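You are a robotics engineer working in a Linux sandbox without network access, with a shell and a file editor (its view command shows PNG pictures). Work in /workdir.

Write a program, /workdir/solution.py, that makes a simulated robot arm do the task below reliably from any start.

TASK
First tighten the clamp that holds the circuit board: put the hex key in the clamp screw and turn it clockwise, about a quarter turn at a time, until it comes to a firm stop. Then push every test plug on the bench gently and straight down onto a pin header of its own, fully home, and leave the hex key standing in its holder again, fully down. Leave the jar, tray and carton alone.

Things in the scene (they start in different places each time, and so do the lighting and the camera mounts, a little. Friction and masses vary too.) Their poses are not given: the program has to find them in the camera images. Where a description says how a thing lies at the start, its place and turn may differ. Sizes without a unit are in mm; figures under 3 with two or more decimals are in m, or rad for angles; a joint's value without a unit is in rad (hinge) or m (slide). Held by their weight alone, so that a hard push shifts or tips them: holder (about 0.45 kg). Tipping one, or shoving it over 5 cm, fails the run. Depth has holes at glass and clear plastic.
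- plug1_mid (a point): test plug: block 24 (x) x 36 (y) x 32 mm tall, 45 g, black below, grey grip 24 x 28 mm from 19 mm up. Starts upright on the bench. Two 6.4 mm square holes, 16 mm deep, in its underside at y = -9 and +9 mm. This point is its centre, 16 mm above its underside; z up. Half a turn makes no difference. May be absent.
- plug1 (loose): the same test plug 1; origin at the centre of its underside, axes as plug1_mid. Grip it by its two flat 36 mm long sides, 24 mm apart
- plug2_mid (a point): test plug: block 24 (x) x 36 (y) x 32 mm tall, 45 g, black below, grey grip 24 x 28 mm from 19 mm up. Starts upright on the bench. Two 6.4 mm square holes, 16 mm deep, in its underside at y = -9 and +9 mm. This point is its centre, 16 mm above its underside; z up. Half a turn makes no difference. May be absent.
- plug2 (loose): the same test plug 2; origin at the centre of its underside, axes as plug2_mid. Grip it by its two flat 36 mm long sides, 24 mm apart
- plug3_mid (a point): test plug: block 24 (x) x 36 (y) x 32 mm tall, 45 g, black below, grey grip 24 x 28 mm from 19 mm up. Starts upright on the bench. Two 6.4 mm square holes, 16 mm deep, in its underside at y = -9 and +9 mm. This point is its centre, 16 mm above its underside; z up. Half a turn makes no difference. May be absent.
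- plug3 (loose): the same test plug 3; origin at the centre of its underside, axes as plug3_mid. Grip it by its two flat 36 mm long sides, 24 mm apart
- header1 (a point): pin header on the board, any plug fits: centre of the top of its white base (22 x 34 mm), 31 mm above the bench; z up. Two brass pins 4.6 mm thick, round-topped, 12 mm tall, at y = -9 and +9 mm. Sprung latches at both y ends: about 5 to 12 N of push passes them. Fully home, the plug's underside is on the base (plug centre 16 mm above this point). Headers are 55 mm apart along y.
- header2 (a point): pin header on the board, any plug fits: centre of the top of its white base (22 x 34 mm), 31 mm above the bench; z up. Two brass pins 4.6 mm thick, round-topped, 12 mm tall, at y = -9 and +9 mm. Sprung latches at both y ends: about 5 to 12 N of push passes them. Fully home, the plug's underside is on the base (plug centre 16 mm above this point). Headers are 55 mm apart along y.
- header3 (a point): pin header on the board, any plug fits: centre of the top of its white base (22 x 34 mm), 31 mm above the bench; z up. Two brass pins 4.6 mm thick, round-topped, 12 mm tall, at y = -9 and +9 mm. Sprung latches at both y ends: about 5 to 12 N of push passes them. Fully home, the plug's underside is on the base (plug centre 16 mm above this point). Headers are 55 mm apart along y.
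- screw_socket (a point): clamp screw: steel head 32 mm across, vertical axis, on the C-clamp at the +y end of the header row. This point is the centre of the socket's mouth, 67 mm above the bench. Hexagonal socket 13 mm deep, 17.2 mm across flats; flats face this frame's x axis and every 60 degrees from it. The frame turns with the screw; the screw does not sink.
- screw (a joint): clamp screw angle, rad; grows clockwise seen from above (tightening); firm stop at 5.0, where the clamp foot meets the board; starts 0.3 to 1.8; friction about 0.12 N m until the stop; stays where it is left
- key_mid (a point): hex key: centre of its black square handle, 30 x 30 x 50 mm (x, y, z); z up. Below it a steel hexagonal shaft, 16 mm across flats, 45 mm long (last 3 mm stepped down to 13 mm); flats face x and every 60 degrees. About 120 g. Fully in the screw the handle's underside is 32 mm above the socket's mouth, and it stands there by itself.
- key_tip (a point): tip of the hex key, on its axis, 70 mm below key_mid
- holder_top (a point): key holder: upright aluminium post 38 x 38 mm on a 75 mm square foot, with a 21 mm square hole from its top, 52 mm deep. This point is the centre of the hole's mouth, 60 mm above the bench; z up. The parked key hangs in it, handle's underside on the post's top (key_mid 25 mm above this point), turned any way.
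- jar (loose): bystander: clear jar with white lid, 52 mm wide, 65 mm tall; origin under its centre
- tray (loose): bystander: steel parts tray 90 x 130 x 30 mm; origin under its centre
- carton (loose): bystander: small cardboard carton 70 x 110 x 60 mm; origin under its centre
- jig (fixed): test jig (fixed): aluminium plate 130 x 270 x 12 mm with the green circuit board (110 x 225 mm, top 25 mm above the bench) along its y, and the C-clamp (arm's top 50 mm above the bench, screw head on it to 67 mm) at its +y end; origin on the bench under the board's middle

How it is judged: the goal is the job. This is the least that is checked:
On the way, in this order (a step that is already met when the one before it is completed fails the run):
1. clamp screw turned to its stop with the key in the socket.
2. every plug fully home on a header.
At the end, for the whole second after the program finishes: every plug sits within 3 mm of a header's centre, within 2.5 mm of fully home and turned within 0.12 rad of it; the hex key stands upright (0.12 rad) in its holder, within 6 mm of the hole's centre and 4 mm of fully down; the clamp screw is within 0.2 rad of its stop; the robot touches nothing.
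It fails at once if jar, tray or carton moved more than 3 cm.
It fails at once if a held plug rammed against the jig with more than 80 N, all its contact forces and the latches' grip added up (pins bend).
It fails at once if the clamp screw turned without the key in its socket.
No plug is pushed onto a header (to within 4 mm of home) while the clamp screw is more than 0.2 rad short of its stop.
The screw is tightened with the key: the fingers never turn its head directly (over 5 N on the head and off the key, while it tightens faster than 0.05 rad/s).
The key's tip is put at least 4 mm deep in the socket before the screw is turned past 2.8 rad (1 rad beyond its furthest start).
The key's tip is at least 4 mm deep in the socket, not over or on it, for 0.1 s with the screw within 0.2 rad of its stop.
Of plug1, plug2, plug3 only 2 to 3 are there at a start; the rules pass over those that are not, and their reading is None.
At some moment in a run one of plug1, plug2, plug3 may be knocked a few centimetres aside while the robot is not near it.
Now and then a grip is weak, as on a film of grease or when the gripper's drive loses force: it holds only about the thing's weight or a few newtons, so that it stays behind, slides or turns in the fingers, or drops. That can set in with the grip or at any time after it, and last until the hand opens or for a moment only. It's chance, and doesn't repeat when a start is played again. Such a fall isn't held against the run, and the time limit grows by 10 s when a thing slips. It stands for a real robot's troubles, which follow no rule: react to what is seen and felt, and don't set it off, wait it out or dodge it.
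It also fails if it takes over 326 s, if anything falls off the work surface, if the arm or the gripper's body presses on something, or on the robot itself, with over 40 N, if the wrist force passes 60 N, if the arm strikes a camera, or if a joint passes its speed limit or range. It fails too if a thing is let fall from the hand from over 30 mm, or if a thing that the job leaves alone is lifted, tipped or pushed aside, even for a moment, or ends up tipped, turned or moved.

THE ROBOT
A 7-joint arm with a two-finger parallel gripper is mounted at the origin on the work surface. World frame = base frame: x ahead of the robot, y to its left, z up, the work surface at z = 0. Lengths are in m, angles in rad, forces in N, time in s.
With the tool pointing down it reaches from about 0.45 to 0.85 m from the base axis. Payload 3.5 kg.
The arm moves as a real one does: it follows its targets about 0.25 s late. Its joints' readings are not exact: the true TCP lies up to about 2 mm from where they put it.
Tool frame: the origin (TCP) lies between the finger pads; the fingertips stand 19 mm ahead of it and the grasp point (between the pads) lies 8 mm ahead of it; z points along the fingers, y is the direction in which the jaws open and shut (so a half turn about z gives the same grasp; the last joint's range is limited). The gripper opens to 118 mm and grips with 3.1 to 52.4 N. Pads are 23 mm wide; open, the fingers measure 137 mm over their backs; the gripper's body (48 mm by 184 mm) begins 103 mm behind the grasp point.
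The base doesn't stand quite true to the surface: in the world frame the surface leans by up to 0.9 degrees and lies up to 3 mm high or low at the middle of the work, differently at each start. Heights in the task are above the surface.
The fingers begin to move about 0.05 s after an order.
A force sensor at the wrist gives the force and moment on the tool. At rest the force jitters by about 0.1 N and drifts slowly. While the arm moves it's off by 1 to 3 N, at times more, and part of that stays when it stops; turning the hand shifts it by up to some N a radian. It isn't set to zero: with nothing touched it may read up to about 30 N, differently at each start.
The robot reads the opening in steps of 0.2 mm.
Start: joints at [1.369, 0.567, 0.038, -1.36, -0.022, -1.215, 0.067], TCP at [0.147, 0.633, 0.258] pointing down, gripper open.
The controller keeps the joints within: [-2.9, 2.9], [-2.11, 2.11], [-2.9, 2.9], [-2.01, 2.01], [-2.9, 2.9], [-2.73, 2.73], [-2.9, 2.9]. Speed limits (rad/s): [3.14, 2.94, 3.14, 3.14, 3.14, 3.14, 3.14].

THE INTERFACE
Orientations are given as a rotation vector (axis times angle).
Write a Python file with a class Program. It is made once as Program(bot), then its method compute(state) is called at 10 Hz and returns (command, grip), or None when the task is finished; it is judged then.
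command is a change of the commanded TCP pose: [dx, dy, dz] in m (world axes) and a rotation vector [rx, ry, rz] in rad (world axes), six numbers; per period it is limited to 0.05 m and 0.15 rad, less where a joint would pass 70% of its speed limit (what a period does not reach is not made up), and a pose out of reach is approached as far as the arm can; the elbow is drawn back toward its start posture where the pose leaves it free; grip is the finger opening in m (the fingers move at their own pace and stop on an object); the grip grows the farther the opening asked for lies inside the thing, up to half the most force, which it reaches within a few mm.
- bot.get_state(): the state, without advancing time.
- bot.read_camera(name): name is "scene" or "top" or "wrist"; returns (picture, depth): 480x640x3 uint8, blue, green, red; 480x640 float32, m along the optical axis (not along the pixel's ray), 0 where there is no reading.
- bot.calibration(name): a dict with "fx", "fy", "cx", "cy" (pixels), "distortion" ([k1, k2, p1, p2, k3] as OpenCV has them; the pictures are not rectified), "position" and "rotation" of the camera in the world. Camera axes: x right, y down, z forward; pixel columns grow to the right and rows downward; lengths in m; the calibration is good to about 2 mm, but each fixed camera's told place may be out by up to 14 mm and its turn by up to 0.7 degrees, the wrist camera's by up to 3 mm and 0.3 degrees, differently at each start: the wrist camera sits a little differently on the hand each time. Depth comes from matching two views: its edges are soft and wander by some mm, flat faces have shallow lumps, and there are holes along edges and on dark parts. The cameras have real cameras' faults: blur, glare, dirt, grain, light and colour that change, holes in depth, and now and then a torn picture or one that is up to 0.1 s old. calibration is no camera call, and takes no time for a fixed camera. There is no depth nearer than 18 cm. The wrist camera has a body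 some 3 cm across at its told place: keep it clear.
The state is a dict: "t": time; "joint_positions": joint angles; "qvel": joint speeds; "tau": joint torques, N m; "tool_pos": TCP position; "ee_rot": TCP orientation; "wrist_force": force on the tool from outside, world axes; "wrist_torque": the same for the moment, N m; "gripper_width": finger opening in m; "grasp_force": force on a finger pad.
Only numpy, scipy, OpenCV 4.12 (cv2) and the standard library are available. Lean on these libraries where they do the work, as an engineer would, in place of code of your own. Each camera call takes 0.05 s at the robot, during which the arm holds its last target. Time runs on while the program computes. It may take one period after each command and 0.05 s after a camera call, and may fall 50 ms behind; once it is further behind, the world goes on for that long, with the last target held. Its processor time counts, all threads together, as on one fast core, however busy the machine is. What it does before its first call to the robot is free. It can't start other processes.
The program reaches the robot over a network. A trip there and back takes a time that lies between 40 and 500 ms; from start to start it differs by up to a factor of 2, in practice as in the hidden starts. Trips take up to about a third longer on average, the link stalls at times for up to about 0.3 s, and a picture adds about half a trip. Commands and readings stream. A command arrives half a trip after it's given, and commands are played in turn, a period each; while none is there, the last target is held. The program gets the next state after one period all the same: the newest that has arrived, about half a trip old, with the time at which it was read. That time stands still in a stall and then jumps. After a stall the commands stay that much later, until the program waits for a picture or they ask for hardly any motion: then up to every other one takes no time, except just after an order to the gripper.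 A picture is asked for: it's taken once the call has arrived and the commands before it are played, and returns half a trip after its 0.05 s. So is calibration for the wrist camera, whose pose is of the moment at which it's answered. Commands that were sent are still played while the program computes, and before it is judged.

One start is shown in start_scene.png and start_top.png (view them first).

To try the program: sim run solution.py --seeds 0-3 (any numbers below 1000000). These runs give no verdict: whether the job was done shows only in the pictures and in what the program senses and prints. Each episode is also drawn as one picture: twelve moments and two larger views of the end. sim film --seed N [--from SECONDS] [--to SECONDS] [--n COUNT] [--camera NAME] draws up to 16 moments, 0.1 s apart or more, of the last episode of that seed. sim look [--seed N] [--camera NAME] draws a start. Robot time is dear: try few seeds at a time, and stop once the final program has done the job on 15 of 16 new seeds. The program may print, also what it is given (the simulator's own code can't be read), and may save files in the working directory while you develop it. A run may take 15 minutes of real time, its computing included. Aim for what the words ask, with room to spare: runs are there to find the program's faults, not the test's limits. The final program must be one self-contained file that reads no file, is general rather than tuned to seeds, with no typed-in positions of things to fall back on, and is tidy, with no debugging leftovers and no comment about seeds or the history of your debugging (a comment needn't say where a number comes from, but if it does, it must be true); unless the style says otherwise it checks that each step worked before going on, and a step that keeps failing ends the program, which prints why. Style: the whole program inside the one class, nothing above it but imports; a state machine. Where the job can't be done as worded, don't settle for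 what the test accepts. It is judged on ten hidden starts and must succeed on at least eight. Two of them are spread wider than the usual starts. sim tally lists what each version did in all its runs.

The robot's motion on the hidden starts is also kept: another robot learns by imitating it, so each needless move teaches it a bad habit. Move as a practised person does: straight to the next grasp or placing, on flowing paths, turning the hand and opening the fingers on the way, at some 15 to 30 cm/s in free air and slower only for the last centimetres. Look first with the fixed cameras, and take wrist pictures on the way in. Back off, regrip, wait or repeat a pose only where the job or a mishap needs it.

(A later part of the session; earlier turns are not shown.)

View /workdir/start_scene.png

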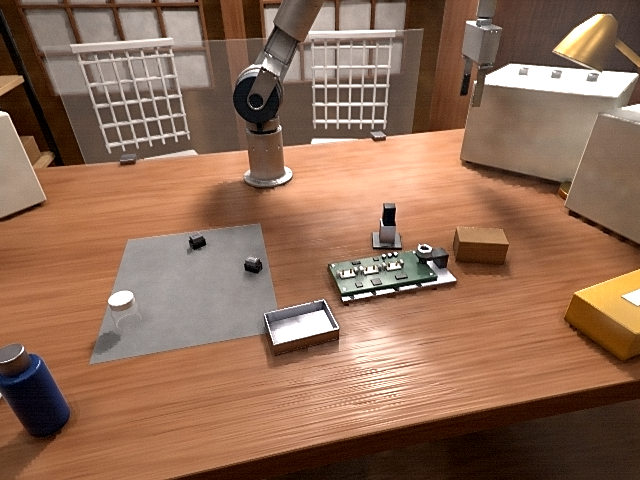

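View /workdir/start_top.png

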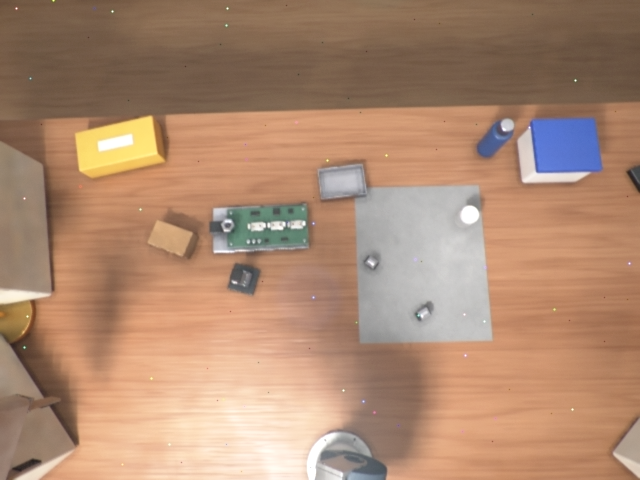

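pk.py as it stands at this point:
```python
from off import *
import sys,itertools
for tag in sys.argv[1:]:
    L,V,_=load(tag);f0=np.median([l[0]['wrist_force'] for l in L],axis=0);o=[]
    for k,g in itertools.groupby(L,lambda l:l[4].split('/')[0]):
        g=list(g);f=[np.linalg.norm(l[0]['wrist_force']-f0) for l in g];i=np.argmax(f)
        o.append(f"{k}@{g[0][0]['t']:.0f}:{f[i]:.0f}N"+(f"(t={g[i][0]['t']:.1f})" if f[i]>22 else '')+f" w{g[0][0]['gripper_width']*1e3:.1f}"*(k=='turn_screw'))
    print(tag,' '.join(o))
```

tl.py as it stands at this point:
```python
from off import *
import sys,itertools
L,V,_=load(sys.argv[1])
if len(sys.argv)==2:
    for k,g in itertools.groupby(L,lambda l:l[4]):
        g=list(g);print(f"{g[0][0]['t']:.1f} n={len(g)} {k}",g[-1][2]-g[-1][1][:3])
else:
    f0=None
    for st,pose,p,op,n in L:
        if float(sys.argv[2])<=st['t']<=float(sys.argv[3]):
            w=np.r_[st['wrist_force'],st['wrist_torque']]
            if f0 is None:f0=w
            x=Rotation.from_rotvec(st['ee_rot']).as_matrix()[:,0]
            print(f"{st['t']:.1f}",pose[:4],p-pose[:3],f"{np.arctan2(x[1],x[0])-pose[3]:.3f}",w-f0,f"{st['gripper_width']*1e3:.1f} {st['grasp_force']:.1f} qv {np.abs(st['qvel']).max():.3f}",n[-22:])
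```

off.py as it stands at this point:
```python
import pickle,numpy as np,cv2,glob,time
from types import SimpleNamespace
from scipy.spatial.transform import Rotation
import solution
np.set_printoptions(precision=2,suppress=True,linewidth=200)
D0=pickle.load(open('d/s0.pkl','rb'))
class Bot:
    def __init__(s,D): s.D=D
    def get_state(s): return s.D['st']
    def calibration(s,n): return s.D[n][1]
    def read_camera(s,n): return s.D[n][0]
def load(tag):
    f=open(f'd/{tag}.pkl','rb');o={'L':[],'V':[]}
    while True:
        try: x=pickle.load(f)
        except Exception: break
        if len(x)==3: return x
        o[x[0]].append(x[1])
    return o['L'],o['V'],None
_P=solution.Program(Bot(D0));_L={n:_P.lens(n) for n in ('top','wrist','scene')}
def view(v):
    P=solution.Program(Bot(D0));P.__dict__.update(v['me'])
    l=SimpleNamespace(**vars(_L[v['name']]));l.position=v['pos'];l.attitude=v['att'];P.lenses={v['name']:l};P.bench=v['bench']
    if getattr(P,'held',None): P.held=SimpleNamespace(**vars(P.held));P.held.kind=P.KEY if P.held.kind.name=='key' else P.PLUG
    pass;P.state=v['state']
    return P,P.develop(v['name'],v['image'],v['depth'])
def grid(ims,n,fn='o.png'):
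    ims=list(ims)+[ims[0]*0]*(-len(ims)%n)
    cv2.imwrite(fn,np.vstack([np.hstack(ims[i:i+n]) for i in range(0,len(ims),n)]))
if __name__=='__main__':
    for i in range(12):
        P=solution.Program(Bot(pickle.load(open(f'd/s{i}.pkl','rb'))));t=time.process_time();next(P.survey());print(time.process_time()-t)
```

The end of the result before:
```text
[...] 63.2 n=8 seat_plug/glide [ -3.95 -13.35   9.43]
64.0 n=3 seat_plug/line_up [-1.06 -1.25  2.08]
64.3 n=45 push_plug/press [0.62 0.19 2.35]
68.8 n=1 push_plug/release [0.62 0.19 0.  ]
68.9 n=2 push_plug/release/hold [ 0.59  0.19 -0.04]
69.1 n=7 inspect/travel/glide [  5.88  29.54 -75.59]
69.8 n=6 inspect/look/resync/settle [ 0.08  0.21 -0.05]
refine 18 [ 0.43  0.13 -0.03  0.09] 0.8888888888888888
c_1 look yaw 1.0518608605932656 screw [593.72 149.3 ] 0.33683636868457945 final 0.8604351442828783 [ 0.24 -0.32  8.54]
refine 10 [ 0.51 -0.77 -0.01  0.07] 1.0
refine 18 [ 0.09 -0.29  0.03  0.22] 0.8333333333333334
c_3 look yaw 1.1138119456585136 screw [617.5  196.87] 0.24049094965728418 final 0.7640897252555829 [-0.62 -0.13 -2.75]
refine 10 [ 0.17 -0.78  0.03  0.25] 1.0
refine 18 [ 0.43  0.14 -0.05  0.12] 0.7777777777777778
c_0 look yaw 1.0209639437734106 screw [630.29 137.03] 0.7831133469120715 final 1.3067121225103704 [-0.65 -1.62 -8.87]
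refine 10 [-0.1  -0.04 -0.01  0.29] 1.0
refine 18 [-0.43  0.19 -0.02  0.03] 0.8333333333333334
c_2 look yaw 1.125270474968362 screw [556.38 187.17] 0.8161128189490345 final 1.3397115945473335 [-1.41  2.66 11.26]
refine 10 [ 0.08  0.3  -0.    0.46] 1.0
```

```bash
cd /workdir; python3 mkdev.py e; time sim run dev.py --seeds 4-11 > e.txt; cat > sm.sh <<'E'
grep -E "^seed.*(ran|stopped)|peaks|LOG|slipped|Done|Stopped|unsound|feel|felt|short of|resync|Error|Trace|not seen|set_down|askew|parked |plug [0-9-]+\.[0-9]+ [0-9-]+\.[0-9]+$" $1 | sed -E 's/([0-9]\.[0-9]{2})[0-9]+/\1/g; s/\(forces.*limit\)//' | cut -c1-170
E
sh sm.sh e.txt;python3 pk.py $(ls d | grep ^e_ | sed s/.pkl//)
```

```text
seed 4: ran (150.2 s, 0.95 s of it while the program computed)
  peaks : {'wrist_N': 22.62, 'joint_speed': 0.34}
    LOG /workdir/d/e_0.pkl
    feel 0 7.12 3.80 [-0.08 -0.12  1.92]
    feel 1 8.16 3.83 [0.01 0.14 1.91]
    feel 2 6.46 0.99 [0.2  0.1  1.85]
    feel 0 6.56 3.87 [ 0.01 -0.28  1.93]
    feel 1 7.95 3.90 [ 0.08 -0.17  1.91]
    feel 2 6.96 1.32 [ 0.24 -0.06  1.87]
    feel 3 8.13 3.85 [ 0.08 -0.19  1.94]
    feel 4 0.25 7.87 [-0.1   0.03  1.37]
    felt 4.11 0.36 4.00 0.12 [0.05 0.04 0.05 0.05 0.05 0.04 0.04 0.06 0.13 0.17 0.21]
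    short of stop 0.30 0.20
    felt 4.11 0.67 4.00 0.12 [0.05 0.04 0.05 0.04 0.03 0.05 0.05 0.1  0.15 0.2  0.2  0.21 0.13 0.17 0.1  0.06]
    short of stop 0.29 0.10
    parked 4.36 0.12
    plug 19.23 -0.26
    plug 20.18 -1.17
    plug 20.25 -0.49
    Done: clamp tight, key parked, all plugs home.
seed 5: ran (76.17 s, 0.76 s of it while the program computed)
  peaks : {'wrist_N': 19.24, 'joint_speed': 0.34}
    LOG /workdir/d/e_2.pkl
    feel 0 -0.16 8.16 [-0.01 -0.02  0.33]
    felt 4.11 0.71 3.44 0.14 [-0.17 -0.19 -0.15 -0.15 -0.12 -0.05  0.02  0.05  0.07  0.07  0.08  0.1   0.1   0.12  0.13  0.17  0.21]
    short of stop 0.26 0.03
    parked 7.10 0.03
    plug 18.31 -0.07
    plug 18.53 0.31
    Done: clamp tight, key parked, all plugs home.
seed 6: ran (87.93 s, 1.15 s of it while the program computed)
  peaks : {'wrist_N': 26.95, 'joint_speed': 0.34}
    LOG /workdir/d/e_3.pkl
    feel 0 -0.40 7.80 [-0.05 -0.01  1.3 ]
    felt 2.74 1.26 3.33 0.12 [0.13 0.13 0.13 0.11 0.16 0.17 0.15 0.15 0.14 0.12 0.13 0.11 0.11 0.1  0.1  0.12 0.13 0.16 0.14 0.1  0.07 0.04]
    short of stop 0.25 0.0
    parked 5.62 0.45
    plug 19.64 -1.04
    plug 22.87 -0.12
    Done: clamp tight, key parked, all plugs home.
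seed 7: ran (75.41 s, 0.82 s of it while the program computed)
  peaks : {'wrist_N': 26.08, 'joint_speed': 0.35}
    LOG /workdir/d/e_1.pkl
    feel 0 0.17 7.82 [ 0.06 -0.01  0.68]
    felt 2.74 1.42 3.44 0.13 [0.04 0.04 0.05 0.05 0.11 0.16 0.14 0.13 0.14 0.12 0.12 0.12 0.12 0.13 0.13 0.14 0.19 0.19 0.21 0.18 0.12 0.07 0.06 0.02]
    short of stop 0.28 -0.06
    parked 7.36 -0.25
    plug 20.41 -0.29
    plug 21.80 -0.24
    Done: clamp tight, key parked, all plugs home.
seed 8: ran (78.38 s, 1.07 s of it while the program computed)
  peaks : {'wrist_N': 23.38, 'joint_speed': 0.33}
    LOG /workdir/d/e_4.pkl
    feel 0 0.03 7.82 [-0.05 -0.02  0.83]
    felt 2.74 1.06 3.40 0.13 [0.01 0.02 0.01 0.02 0.14 0.14 0.13 0.14 0.12 0.12 0.13 0.13 0.12 0.13 0.13 0.18 0.21]
    short of stop 0.26 0.06
    parked 5.12 0.09
    plug 20.26 -0.33
    plug 20.28 0.02
    Done: clamp tight, key parked, all plugs home.
seed 9: ran (91.93 s, 1.34 s of it while the program computed)
  peaks : {'wrist_N': 38.91, 'joint_speed': 0.39}
    LOG /workdir/d/e_5.pkl
    feel 0 -0.08 8.15 [-0.   -0.09  0.35]
    felt 4.11 0.97 3.44 0.12 [0.   0.   0.   0.01 0.02 0.03 0.06 0.13 0.15 0.14 0.15 0.14 0.15 0.13 0.15 0.15 0.15 0.16 0.15 0.19 0.21 0.24]
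    short of stop 0.25 0.24
    felt 4.11 1.24 3.44 0.12 [-0.01  0.   -0.    0.01  0.01  0.02  0.03  0.1   0.14  0.14  0.15  0.15  0.15  0.14  0.16  0.15  0.15  0.15  0.15  0.19  0.22  0.24  0.21  0
    short of stop 0.27 0.0
    parked 8.79 -2.09
    plug 21.49 -1.83
    plug 24.21 -0.98
    plug 20.38 -0.58
    Done: clamp tight, key parked, all plugs home.
seed 10: ran (117.95 s, 0.86 s of it while the program computed)
  peaks : {'wrist_N': 25.06, 'joint_speed': 0.34}
    LOG /workdir/d/e_6.pkl
    feel 0 -0.23 7.84 [0.03 0.03 1.56]
    felt 4.11 1.31 4.10 0.13 [-0.19 -0.2  -0.17 -0.16 -0.11 -0.03  0.01  0.05  0.1   0.14  0.16  0.15  0.16  0.1   0.1   0.05  0.05  0.02  0.01  0.01  0.02  0.01  0.01  0
    short of stop 0.28 0.0
    parked 4.39 -0.17
    The plug slipped at 59.0 s.
    plug 1.28 -3.33
    plug 19.19 0.29
    plug 19.62 -0.76
    plug 19.79 0.14
    Done: clamp tight, key parked, all plugs home.
seed 11: ran (107.0 s, 0.64 s of it while the program computed)
  peaks : {'wrist_N': 29.5, 'joint_speed': 0.33}
    LOG /workdir/d/e_7.pkl
    feel 0 -0.13 7.92 [0.41 0.24 0.58]
    felt 2.74 1.16 3.34 0.13 [-0.04 -0.03 -0.03 -0.02  0.11  0.11  0.13  0.13  0.13  0.13  0.14  0.14  0.14  0.18  0.17  0.16  0.08  0.09  0.02]
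    short of stop 0.25 0.03
    parked 5.14 0.36
    plug 21.32 3.38
    plug 20.24 2.60
    plug 25.09 2.32
    plug 21.87 2.45
    plug 19.17 2.36
    plug 21.89 2.39
    plug 21.96 2.28
    plug 21.71 2.27
    plug 19.74 2.39
    Stopped: could not put plug 1 on a header in 9 tries
e_0 fetch_key@1:3N seat_key@5:11N turn_screw@62:10N w30.0 regrip_key@64:11N turn_screw@67:3N w30.8 regrip_key@69:4N turn_screw@73:5N w32.0 regrip_key@76:5N turn_screw@80:8N w33.7 park_key@85:10N fetch_plug@97:4N seat_plug@103:3N push_plug@107:20N fetch_plug@114:3N seat_plug@119:3N push_plug@122:24N(t=130.1) fetch_plug@130:4N seat_plug@136:3N push_plug@139:22N(t=146.3) inspect@146:22N(t=146.3)
e_1 fetch_key@1:3N seat_key@6:4N turn_screw@14:10N w29.8 regrip_key@16:16N turn_screw@20:3N w31.0 regrip_key@22:11N turn_screw@26:7N w31.6 park_key@32:16N fetch_plug@41:3N seat_plug@47:3N push_plug@51:21N fetch_plug@56:3N seat_plug@62:3N push_plug@67:27N(t=71.8) inspect@72:2N
e_2 fetch_key@1:3N seat_key@5:3N turn_screw@13:10N w29.8 regrip_key@15:19N turn_screw@19:5N w30.4 regrip_key@21:9N turn_screw@24:8N w31.4 regrip_key@29:8N turn_screw@33:5N w32.0 park_key@37:13N fetch_plug@47:3N seat_plug@51:4N push_plug@55:20N fetch_plug@60:3N seat_plug@65:3N push_plug@68:19N inspect@73:2N
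e_3 fetch_key@1:3N seat_key@6:3N turn_screw@18:14N w29.8 regrip_key@20:30N(t=20.0) turn_screw@23:3N w30.0 regrip_key@26:9N turn_screw@29:8N w33.0 park_key@35:8N fetch_plug@49:3N seat_plug@55:3N push_plug@58:24N(t=66.6) fetch_plug@67:3N seat_plug@72:5N push_plug@76:23N(t=83.8) inspect@84:2N
e_4 fetch_key@1:3N seat_key@5:3N turn_screw@16:15N w29.8 regrip_key@18:15N turn_screw@21:4N w30.8 regrip_key@23:4N turn_screw@27:11N w32.2 park_key@31:17N fetch_plug@43:3N seat_plug@49:3N push_plug@52:22N(t=58.2) fetch_plug@58:4N seat_plug@64:3N push_plug@69:23N(t=74.7) inspect@75:2N
e_5 fetch_key@1:4N seat_key@6:5N turn_screw@14:14N w29.8 regrip_key@16:13N turn_screw@19:8N w32.8 regrip_key@21:7N turn_screw@24:13N w35.1 regrip_key@29:10N turn_screw@31:9N w29.8 park_key@38:31N(t=44.3) fetch_plug@48:3N seat_plug@53:4N push_plug@57:34N(t=62.1) fetch_plug@62:3N seat_plug@67:3N push_plug@72:34N(t=76.2) fetch_plug@76:2N seat_plug@80:6N push_plug@83:23N(t=88.3) inspect@88:3N
e_6 fetch_key@1:3N seat_key@6:4N turn_screw@16:10N w29.8 regrip_key@18:11N turn_screw@22:4N w30.2 regrip_key@24:8N turn_screw@27:4N w31.8 regrip_key@30:3N turn_screw@34:13N w31.4 park_key@41:10N fetch_plug@53:3N seat_plug@58:2N after_slip@59:3N fetch_plug@59:2N seat_plug@63:3N push_plug@67:2N fetch_plug@75:2N push_plug@78:24N(t=82.9) fetch_plug@83:2N seat_plug@88:2N push_plug@91:20N fetch_plug@98:25N(t=98.5) seat_plug@103:4N push_plug@107:24N(t=114.3) inspect@114:2N
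e_7 fetch_key@1:3N seat_key@5:5N turn_screw@12:8N w29.8 regrip_key@14:8N turn_screw@18:3N w30.8 regrip_key@20:2N turn_screw@23:14N w33.3 park_key@27:13N fetch_plug@36:3N seat_plug@42:12N push_plug@46:17N seat_plug@50:24N(t=49.8) push_plug@53:14N seat_plug@56:28N(t=56.6) push_plug@59:14N seat_plug@63:30N(t=62.9) push_plug@66:15N seat_plug@70:25N(t=70.3) push_plug@73:13N seat_plug@78:21N push_plug@80:17N seat_plug@84:27N(t=84.5) push_plug@87:13N seat_plug@91:25N(t=90.6) push_plug@93:14N seat_plug@98:24N(t=97.7) push_plug@100:21N

real	4m42.027s
user	0m0.030s
sys	0m0.009s
```

```bash
cd /workdir; sed -n '/^seed 11/,$p' e.txt | sed -n '/fetch_plug/,$p' | head -16| cut -c1-150; python3 tl.py e_7 41 42.8 | cut -c1-150;python3 tl.py e_5 52.5 54 | cut -c1-150; sed -n '/^seed 4/,/turn_screw/p' e.txt | cut -c1-150
cat > t3.py <<'E'
from off import *
import sys,io,contextlib
I=[]
for tag in sys.argv[1:]:
  L,V,_=load(tag)
  for x in [x for x in V if 'turn_screw' in x['where']]:
    P,v=view(x);fin=V[-1]['me']['jig'].yaw;e=P.jig.yaw-fin;P.jig.yaw=fin
    a=P.short_of_stop(v);print(tag,'jig yaw err',round(e,3),'lag',v.hand[0]-P.pose[:3])
    S=5;im=cv2.resize((255*(np.clip(v.image[215:280,300:385],0,255)/255)**.7).astype(np.uint8),None,fx=S,fy=S,interpolation=2)
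    p=P.project(v,np.c_[P.rotated(P.hexagon(32),P.stop_yaw())+P.screw.xy,[P.screw.floor+67]*6]);cv2.polylines(im,[((p-[300,215]+.5)*S).astype(np.int32)],True,(0,0,255));I.append(im)
grid(I,4)
E
python3 t3.py c_0 c_1 c_2 c_3 e_{0..7}
```

View /workdir/o.png

```text
    == 35.9 fetch_plug
    loose plug 2131 0.9718969555035128 0.18671372827738877 0.0 -0.23434658422453314 [-1.93  1.85]
    grasp plug [ 554.76 -229.88   22.66   -0.42    0.      0.  ] True True 40 0.0 -0.23434658422453314
    == 41.9 seat_plug
    drift [-0.71 -0.07  0.08]
    drift [ 0.17  0.   -0.25]
    held 263 [ 0.63  0.   28.57] [ 0.35  0.03  0.   -2.57 -1.16]
    header 0.7498911023139954 [-0.6  0.6]
    refine 10 [0.25 0.12 0.02 0.44] 1.0
    == 46.0 push_plug
    plug 21.325039088772137 3.384299026265296
    == 49.7 seat_plug
    drift [-0.02 -0.29  0.05]
    held 260 [ 0.98  0.   28.57] [-0.1   0.02 -0.    0.81  0.64]
    header 0.7712553143501282 [0. 0.]
    refine 10 [-0.15 -0.3   0.03  0.43] 1.0
41.1 [ 554.76 -229.88   22.66   -0.42] [-4.48 -1.67 29.3 ] 0.056 [0. 0. 0. 0. 0. 0.] 40.0 0.0 qv 0.381 fetch_plug/pick/glide
41.2 [ 554.76 -229.88   22.66   -0.42] [-2.8  -3.1  21.39] 0.025 [-0.1  -0.45  0.29 -0.03  0.03  0.  ] 40.0 0.0 qv 0.217 fetch_plug/pick/settle
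41.3 [ 554.76 -229.88   22.66   -0.42] [-0.58 -2.88 13.98] 0.010 [-0.48 -0.87  0.71 -0.02  0.01  0.  ] 40.0 0.0 qv 0.129 fetch_plug/pick/settle
41.4 [ 554.76 -229.88   22.66   -0.42] [2.19 0.19 7.36] 0.004 [ 0.41 -0.76 -0.21 -0.02 -0.01  0.  ] 40.0 0.0 qv 0.098 fetch_plug/pick/settle
41.5 [ 554.76 -229.88   22.66   -0.42] [1.58 0.93 3.58] 0.001 [-0.06 -0.06  0.39 -0.01  0.01  0.01] 40.0 0.0 qv 0.087 fetch_plug/pick/settle
41.6 [ 554.76 -229.88   22.66   -0.42] [0.92 0.48 1.87] 0.000 [ 0.18 -0.6   0.41 -0.03  0.02  0.  ] 40.0 0.0 qv 0.078 fetch_plug/pick/close
41.7 [ 554.76 -229.88   23.36   -0.42] [ 0.37  0.19 -0.12] -0.000 [-0.27 -0.63  0.38 -0.02  0.02  0.  ] 40.0 0.0 qv 0.075 fetch_plug/pick/close
41.8 [ 554.76 -229.88   24.06   -0.42] [-0.16  0.14 -1.98] -0.000 [-0.36 -0.65  0.19 -0.03  0.02  0.  ] 37.4 0.0 qv 0.073 fetch_plug/pick/close
41.9 [ 554.76 -229.88   29.73   -0.42] [-0.55  0.17 -8.49] -0.000 [-0.06  0.91  9.18  0.3  -0.01  0.01] 24.0 26.2 qv 0.068 lug/carry/travel/glide
42.0 [ 555.91 -222.67   36.97   -0.39] [ -1.54  -7.22 -15.75] -0.035 [-0.77  1.34 11.92  0.36  0.11  0.01] 24.0 26.2 qv 0.064 lug/carry/travel/glide
42.1 [ 558.07 -207.18   45.15   -0.31] [ -3.72 -22.69 -23.91] -0.110 [ 0.17  0.39  6.49  0.13 -0.07  0.  ] 24.0 26.2 qv 0.063 lug/carry/travel/glide
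42.2 [ 560.56 -183.46   48.62   -0.2 ] [ -6.51 -46.3  -26.74] -0.224 [-0.11 -0.48 -0.66 -0.01  0.04 -0.  ] 24.0 26.2 qv 0.074 lug/carry/travel/glide
42.3 [ 562.1  -158.78   51.46   -0.08] [ -6.72 -70.72 -25.87] -0.338 [-0.06 -1.42 -0.81 -0.06 -0.02  0.  ] 24.0 26.2 qv 0.114 lug/carry/travel/glide
42.4 [ 562.57 -134.28   54.3     0.04] [ -7.13 -91.46 -21.34] -0.434 [ 0.48 -1.44 -0.34 -0.1   0.04  0.  ] 24.0 26.2 qv 0.176 lug/carry/travel/glide
42.5 [ 561.99 -110.01   57.14    0.16] [  -5.21 -104.68  -17.06] -0.496 [ 0.98 -1.64 -0.76 -0.1   0.03 -0.01] 24.0 26.2 qv 0.308 lug/carry/travel/glid
42.6 [560.37 -86.02  59.98   0.28] [  -1.33 -109.37  -14.59] -0.528 [ 0.23 -2.62  0.08 -0.05  0.01  0.01] 24.0 26.2 qv 0.409 lug/carry/travel/glide
42.7 [557.74 -62.34  62.83   0.4 ] [   2.02 -112.38  -13.82] -0.552 [-0.24 -1.12 -0.89 -0.06  0.01  0.03] 24.0 26.2 qv 0.471 lug/carry/travel/glide
42.8 [554.12 -39.03  65.67   0.52] [   5.93 -110.24  -13.12] -0.550 [-0.11  0.87 -0.89 -0.04  0.01  0.04] 24.0 26.2 qv 0.511 lug/carry/travel/glide
52.5 [ 488.82 -193.48   33.93    0.33] [-0.11 -0.73 19.62] 0.031 [0. 0. 0. 0. 0. 0.] 40.0 0.0 qv 0.186 fetch_plug/pick/settle
52.6 [ 488.82 -193.48   33.93    0.33] [ 1.35 -0.63 11.29] 0.014 [-0.26  0.17  0.2   0.    0.    0.  ] 40.0 0.0 qv 0.134 fetch_plug/pick/settle
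52.7 [ 488.82 -193.48   33.93    0.33] [ 2.29 -0.89  6.37] 0.006 [-0.4  -0.67  1.03 -0.01  0.    0.02] 40.0 0.0 qv 0.083 fetch_plug/pick/settle
52.8 [ 488.82 -193.48   33.93    0.33] [ 2.79 -1.08  3.71] 0.002 [ 0.19  0.52  0.66 -0.01  0.01  0.01] 40.0 0.0 qv 0.045 fetch_plug/pick/settle
52.9 [ 488.82 -193.48   33.93    0.33] [ 2.42 -0.99  2.27] 0.001 [-0.78  0.28  1.02 -0.01  0.   -0.  ] 40.0 0.0 qv 0.023 fetch_plug/pick/settle
53.0 [ 488.82 -193.48   33.93    0.33] [ 1.36 -0.57  1.29] -0.000 [-0.28 -0.36  0.42 -0.01  0.01  0.01] 40.0 0.0 qv 0.012 fetch_plug/pick/close
53.1 [ 488.82 -193.48   34.63    0.33] [ 0.87 -0.38  0.09] -0.001 [-0.21  0.24  1.02 -0.01  0.    0.02] 40.0 0.0 qv 0.012 fetch_plug/pick/close
53.2 [ 488.82 -193.48   35.33    0.33] [ 0.53 -0.2  -0.95] -0.002 [-0.38  0.01  0.53 -0.01 -0.   -0.  ] 40.0 0.0 qv 0.030 fetch_plug/pick/close
53.3 [ 488.82 -193.48   36.03    0.33] [ 0.35 -0.14 -1.81] -0.001 [-0.33 -0.1   0.41 -0.01 -0.01  0.01] 30.6 0.0 qv 0.013 fetch_plug/pick/close
53.4 [ 488.82 -193.48   41.69    0.33] [ 0.23 -0.1  -7.51] -0.001 [ 0.03 -0.03  1.29 -0.04 -0.05  0.01] 24.0 26.2 qv 0.011 lug/carry/travel/glide
53.5 [ 489.31 -189.43   51.24    0.37] [ -0.33  -4.09 -17.05] -0.032 [-0.23 -0.02  0.09 -0.01 -0.    0.01] 24.0 26.2 qv 0.010 lug/carry/travel/glide
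53.6 [ 490.3  -180.17   64.15    0.44] [ -1.41 -13.32 -29.9 ] -0.102 [-0.33 -0.01 -0.02 -0.01 -0.01  0.  ] 24.0 26.2 qv 0.009 lug/carry/travel/glide
53.7 [ 491.52 -165.74   74.76    0.55] [ -2.71 -27.79 -40.44] -0.213 [-0.25 -0.08  0.11 -0.01  0.    0.  ] 24.0 26.2 qv 0.010 lug/carry/travel/glide
53.8 [ 492.36 -150.22   82.86    0.67] [ -4.96 -42.68 -47.83] -0.331 [-0.54  0.5   0.1  -0.02  0.    0.01] 24.0 26.2 qv 0.118 lug/carry/travel/glide
53.9 [ 492.71 -134.78   87.92    0.79] [ -6.43 -56.5  -47.84] -0.442 [-0.64  0.19  0.76 -0.02 -0.    0.  ] 24.0 26.2 qv 0.158 lug/carry/travel/glide
seed 4: ran (150.2 s, 0.95 s of it while the program computed)
  peaks (forces smoothed over 0.04 s; joint_speed as a share of its limit): {'wrist_N': 22.62, 'joint_speed': 0.34}
  printed:
    LOG /workdir/d/e_0.pkl
    mount [-1.45 -0.44 -2.12 -2.05  0.88  3.6 ] 1.0
    == 0.8 fetch_key
    loose key 2963 0.9838056680161943 0.15148263435997555 0.0 14.213791975976914 [ 1.47 -5.96]
    foot 0.4454818069934845 [0. 0.] [ 1.47 -5.96]
    grasp key [381.47 406.54 109.98   1.32  -0.     0.  ] True True 54 0.0 14.213791975976914
    == 5.1 seat_key
    drift [ 0.12  0.12 -0.07]
    held 673 [-0.49  0.   84.91] [ 0.48  0.02  0.01 -0.74  1.18]
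    screw 0.7374827861785889 [1.8 0.6]
    refine 18 [ 0.03  0.1  -0.07  0.  ] 0.8888888888888888
    shaft [(array([-0.32, -0.  ]), 0.8, 1.92), (array([-0.,  0.]), 1.0, 2.32)]
    feel 0 7.126697886255744 3.8044643151250312 [-0.08 -0.12  1.92]
    feel 1 8.160489657732287 3.832812278972753 [0.01 0.14 1.91]
    feel 2 6.467235664820276 0.9913117388252175 [0.2  0.1  1.85]
    drift [ 0.2  -1.09  0.06]
    drift [-0.04  0.2  -0.03]
    held 686 [-0.01  0.   84.91] [ 0.15  0.03  0.   -2.94  0.59]
    screw 0.743842363357544 [0. 0.]
    refine 18 [-0.07  0.02 -0.06 -0.01] 0.8333333333333334
    shaft [(array([-0.4 , -0.01]), 0.8, 1.96), (array([-0.15, -0.03]), 1.0, 2.35)]
    feel 0 6.561977201973489 3.874770875183245 [ 0.01 -0.28  1.93]
    feel 1 7.9531023817620135 3.90765319398065 [ 0.08 -0.17  1.91]
    feel 2 6.9611516496010655 1.3260234256212584 [ 0.24 -0.06  1.87]
    feel 3 8.13477197495575 3.858359127289944 [ 0.08 -0.19  1.94]
    feel 4 0.2568502655653866 7.877308310885439 [-0.1   0.03  1.37]
    == 61.9 turn_screw
seed 4 drawn, picture: /workdir/pics/film_30_4.png
seed 5 drawn, picture: /workdir/pics/film_30_5.png
seed 6 drawn, picture: /workdir/pics/film_30_6.png
seed 7 drawn, picture: /workdir/pics/film_30_7.png
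seed 8 drawn, picture: /workdir/pics/film_30_8.png
seed 9 drawn, picture: /workdir/pics/film_30_9.png
seed 10 drawn, picture: /workdir/pics/film_30_10.png
seed 11 drawn, picture: /workdir/pics/film_30_11.png
8 run
short of stop 0.2524667978286743 0.06981317007977328
c_0 jig yaw err 0.004 lag [0.6  0.49 0.38]
short of stop 0.2990049421787262 0.034906585039886195
c_1 jig yaw err 0.01 lag [0.19 0.22 0.04]
short of stop 0.28182801604270935 0.06981317007977328
c_2 jig yaw err -0.029 lag [0.22 0.21 0.76]
short of stop 0.30563125014305115 0.0
c_3 jig yaw err 0.041 lag [ 0.33  0.77 -0.03]
short of stop 0.30912908911705017 0.17453292519943275
e_0 jig yaw err -0.026 lag [ 0.05 -0.05  0.81]
short of stop 0.2966826856136322 0.034906585039886195
e_0 jig yaw err -0.026 lag [-0.09 -0.12  0.72]
short of stop 0.28178563714027405 0.0
e_1 jig yaw err 0.01 lag [ 0.33  0.81 -0.99]
short of stop 0.2651386260986328 0.034906585039886195
e_2 jig yaw err -0.027 lag [ 0.04  0.06 -0.04]
short of stop 0.2569429278373718 0.0
e_3 jig yaw err 0.004 lag [0.53 0.62 0.29]
short of stop 0.26207220554351807 0.10471975511965947
e_4 jig yaw err -0.019 lag [0.12 0.26 0.67]
short of stop 0.2577652633190155 0.06981317007977328
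e_5 jig yaw err -0.013 lag [ 0.09  0.46 -0.16]
short of stop 0.272976815700531 0.034906585039886195
e_5 jig yaw err -0.013 lag [ 0.21  0.54 -0.23]
short of stop 0.2898848354816437 0.0
e_6 jig yaw err 0.003 lag [0.02 0.21 0.72]
short of stop 0.25947508215904236 0.10471975511965947
e_7 jig yaw err 0.005 lag [0.02 0.1  0.23]
```

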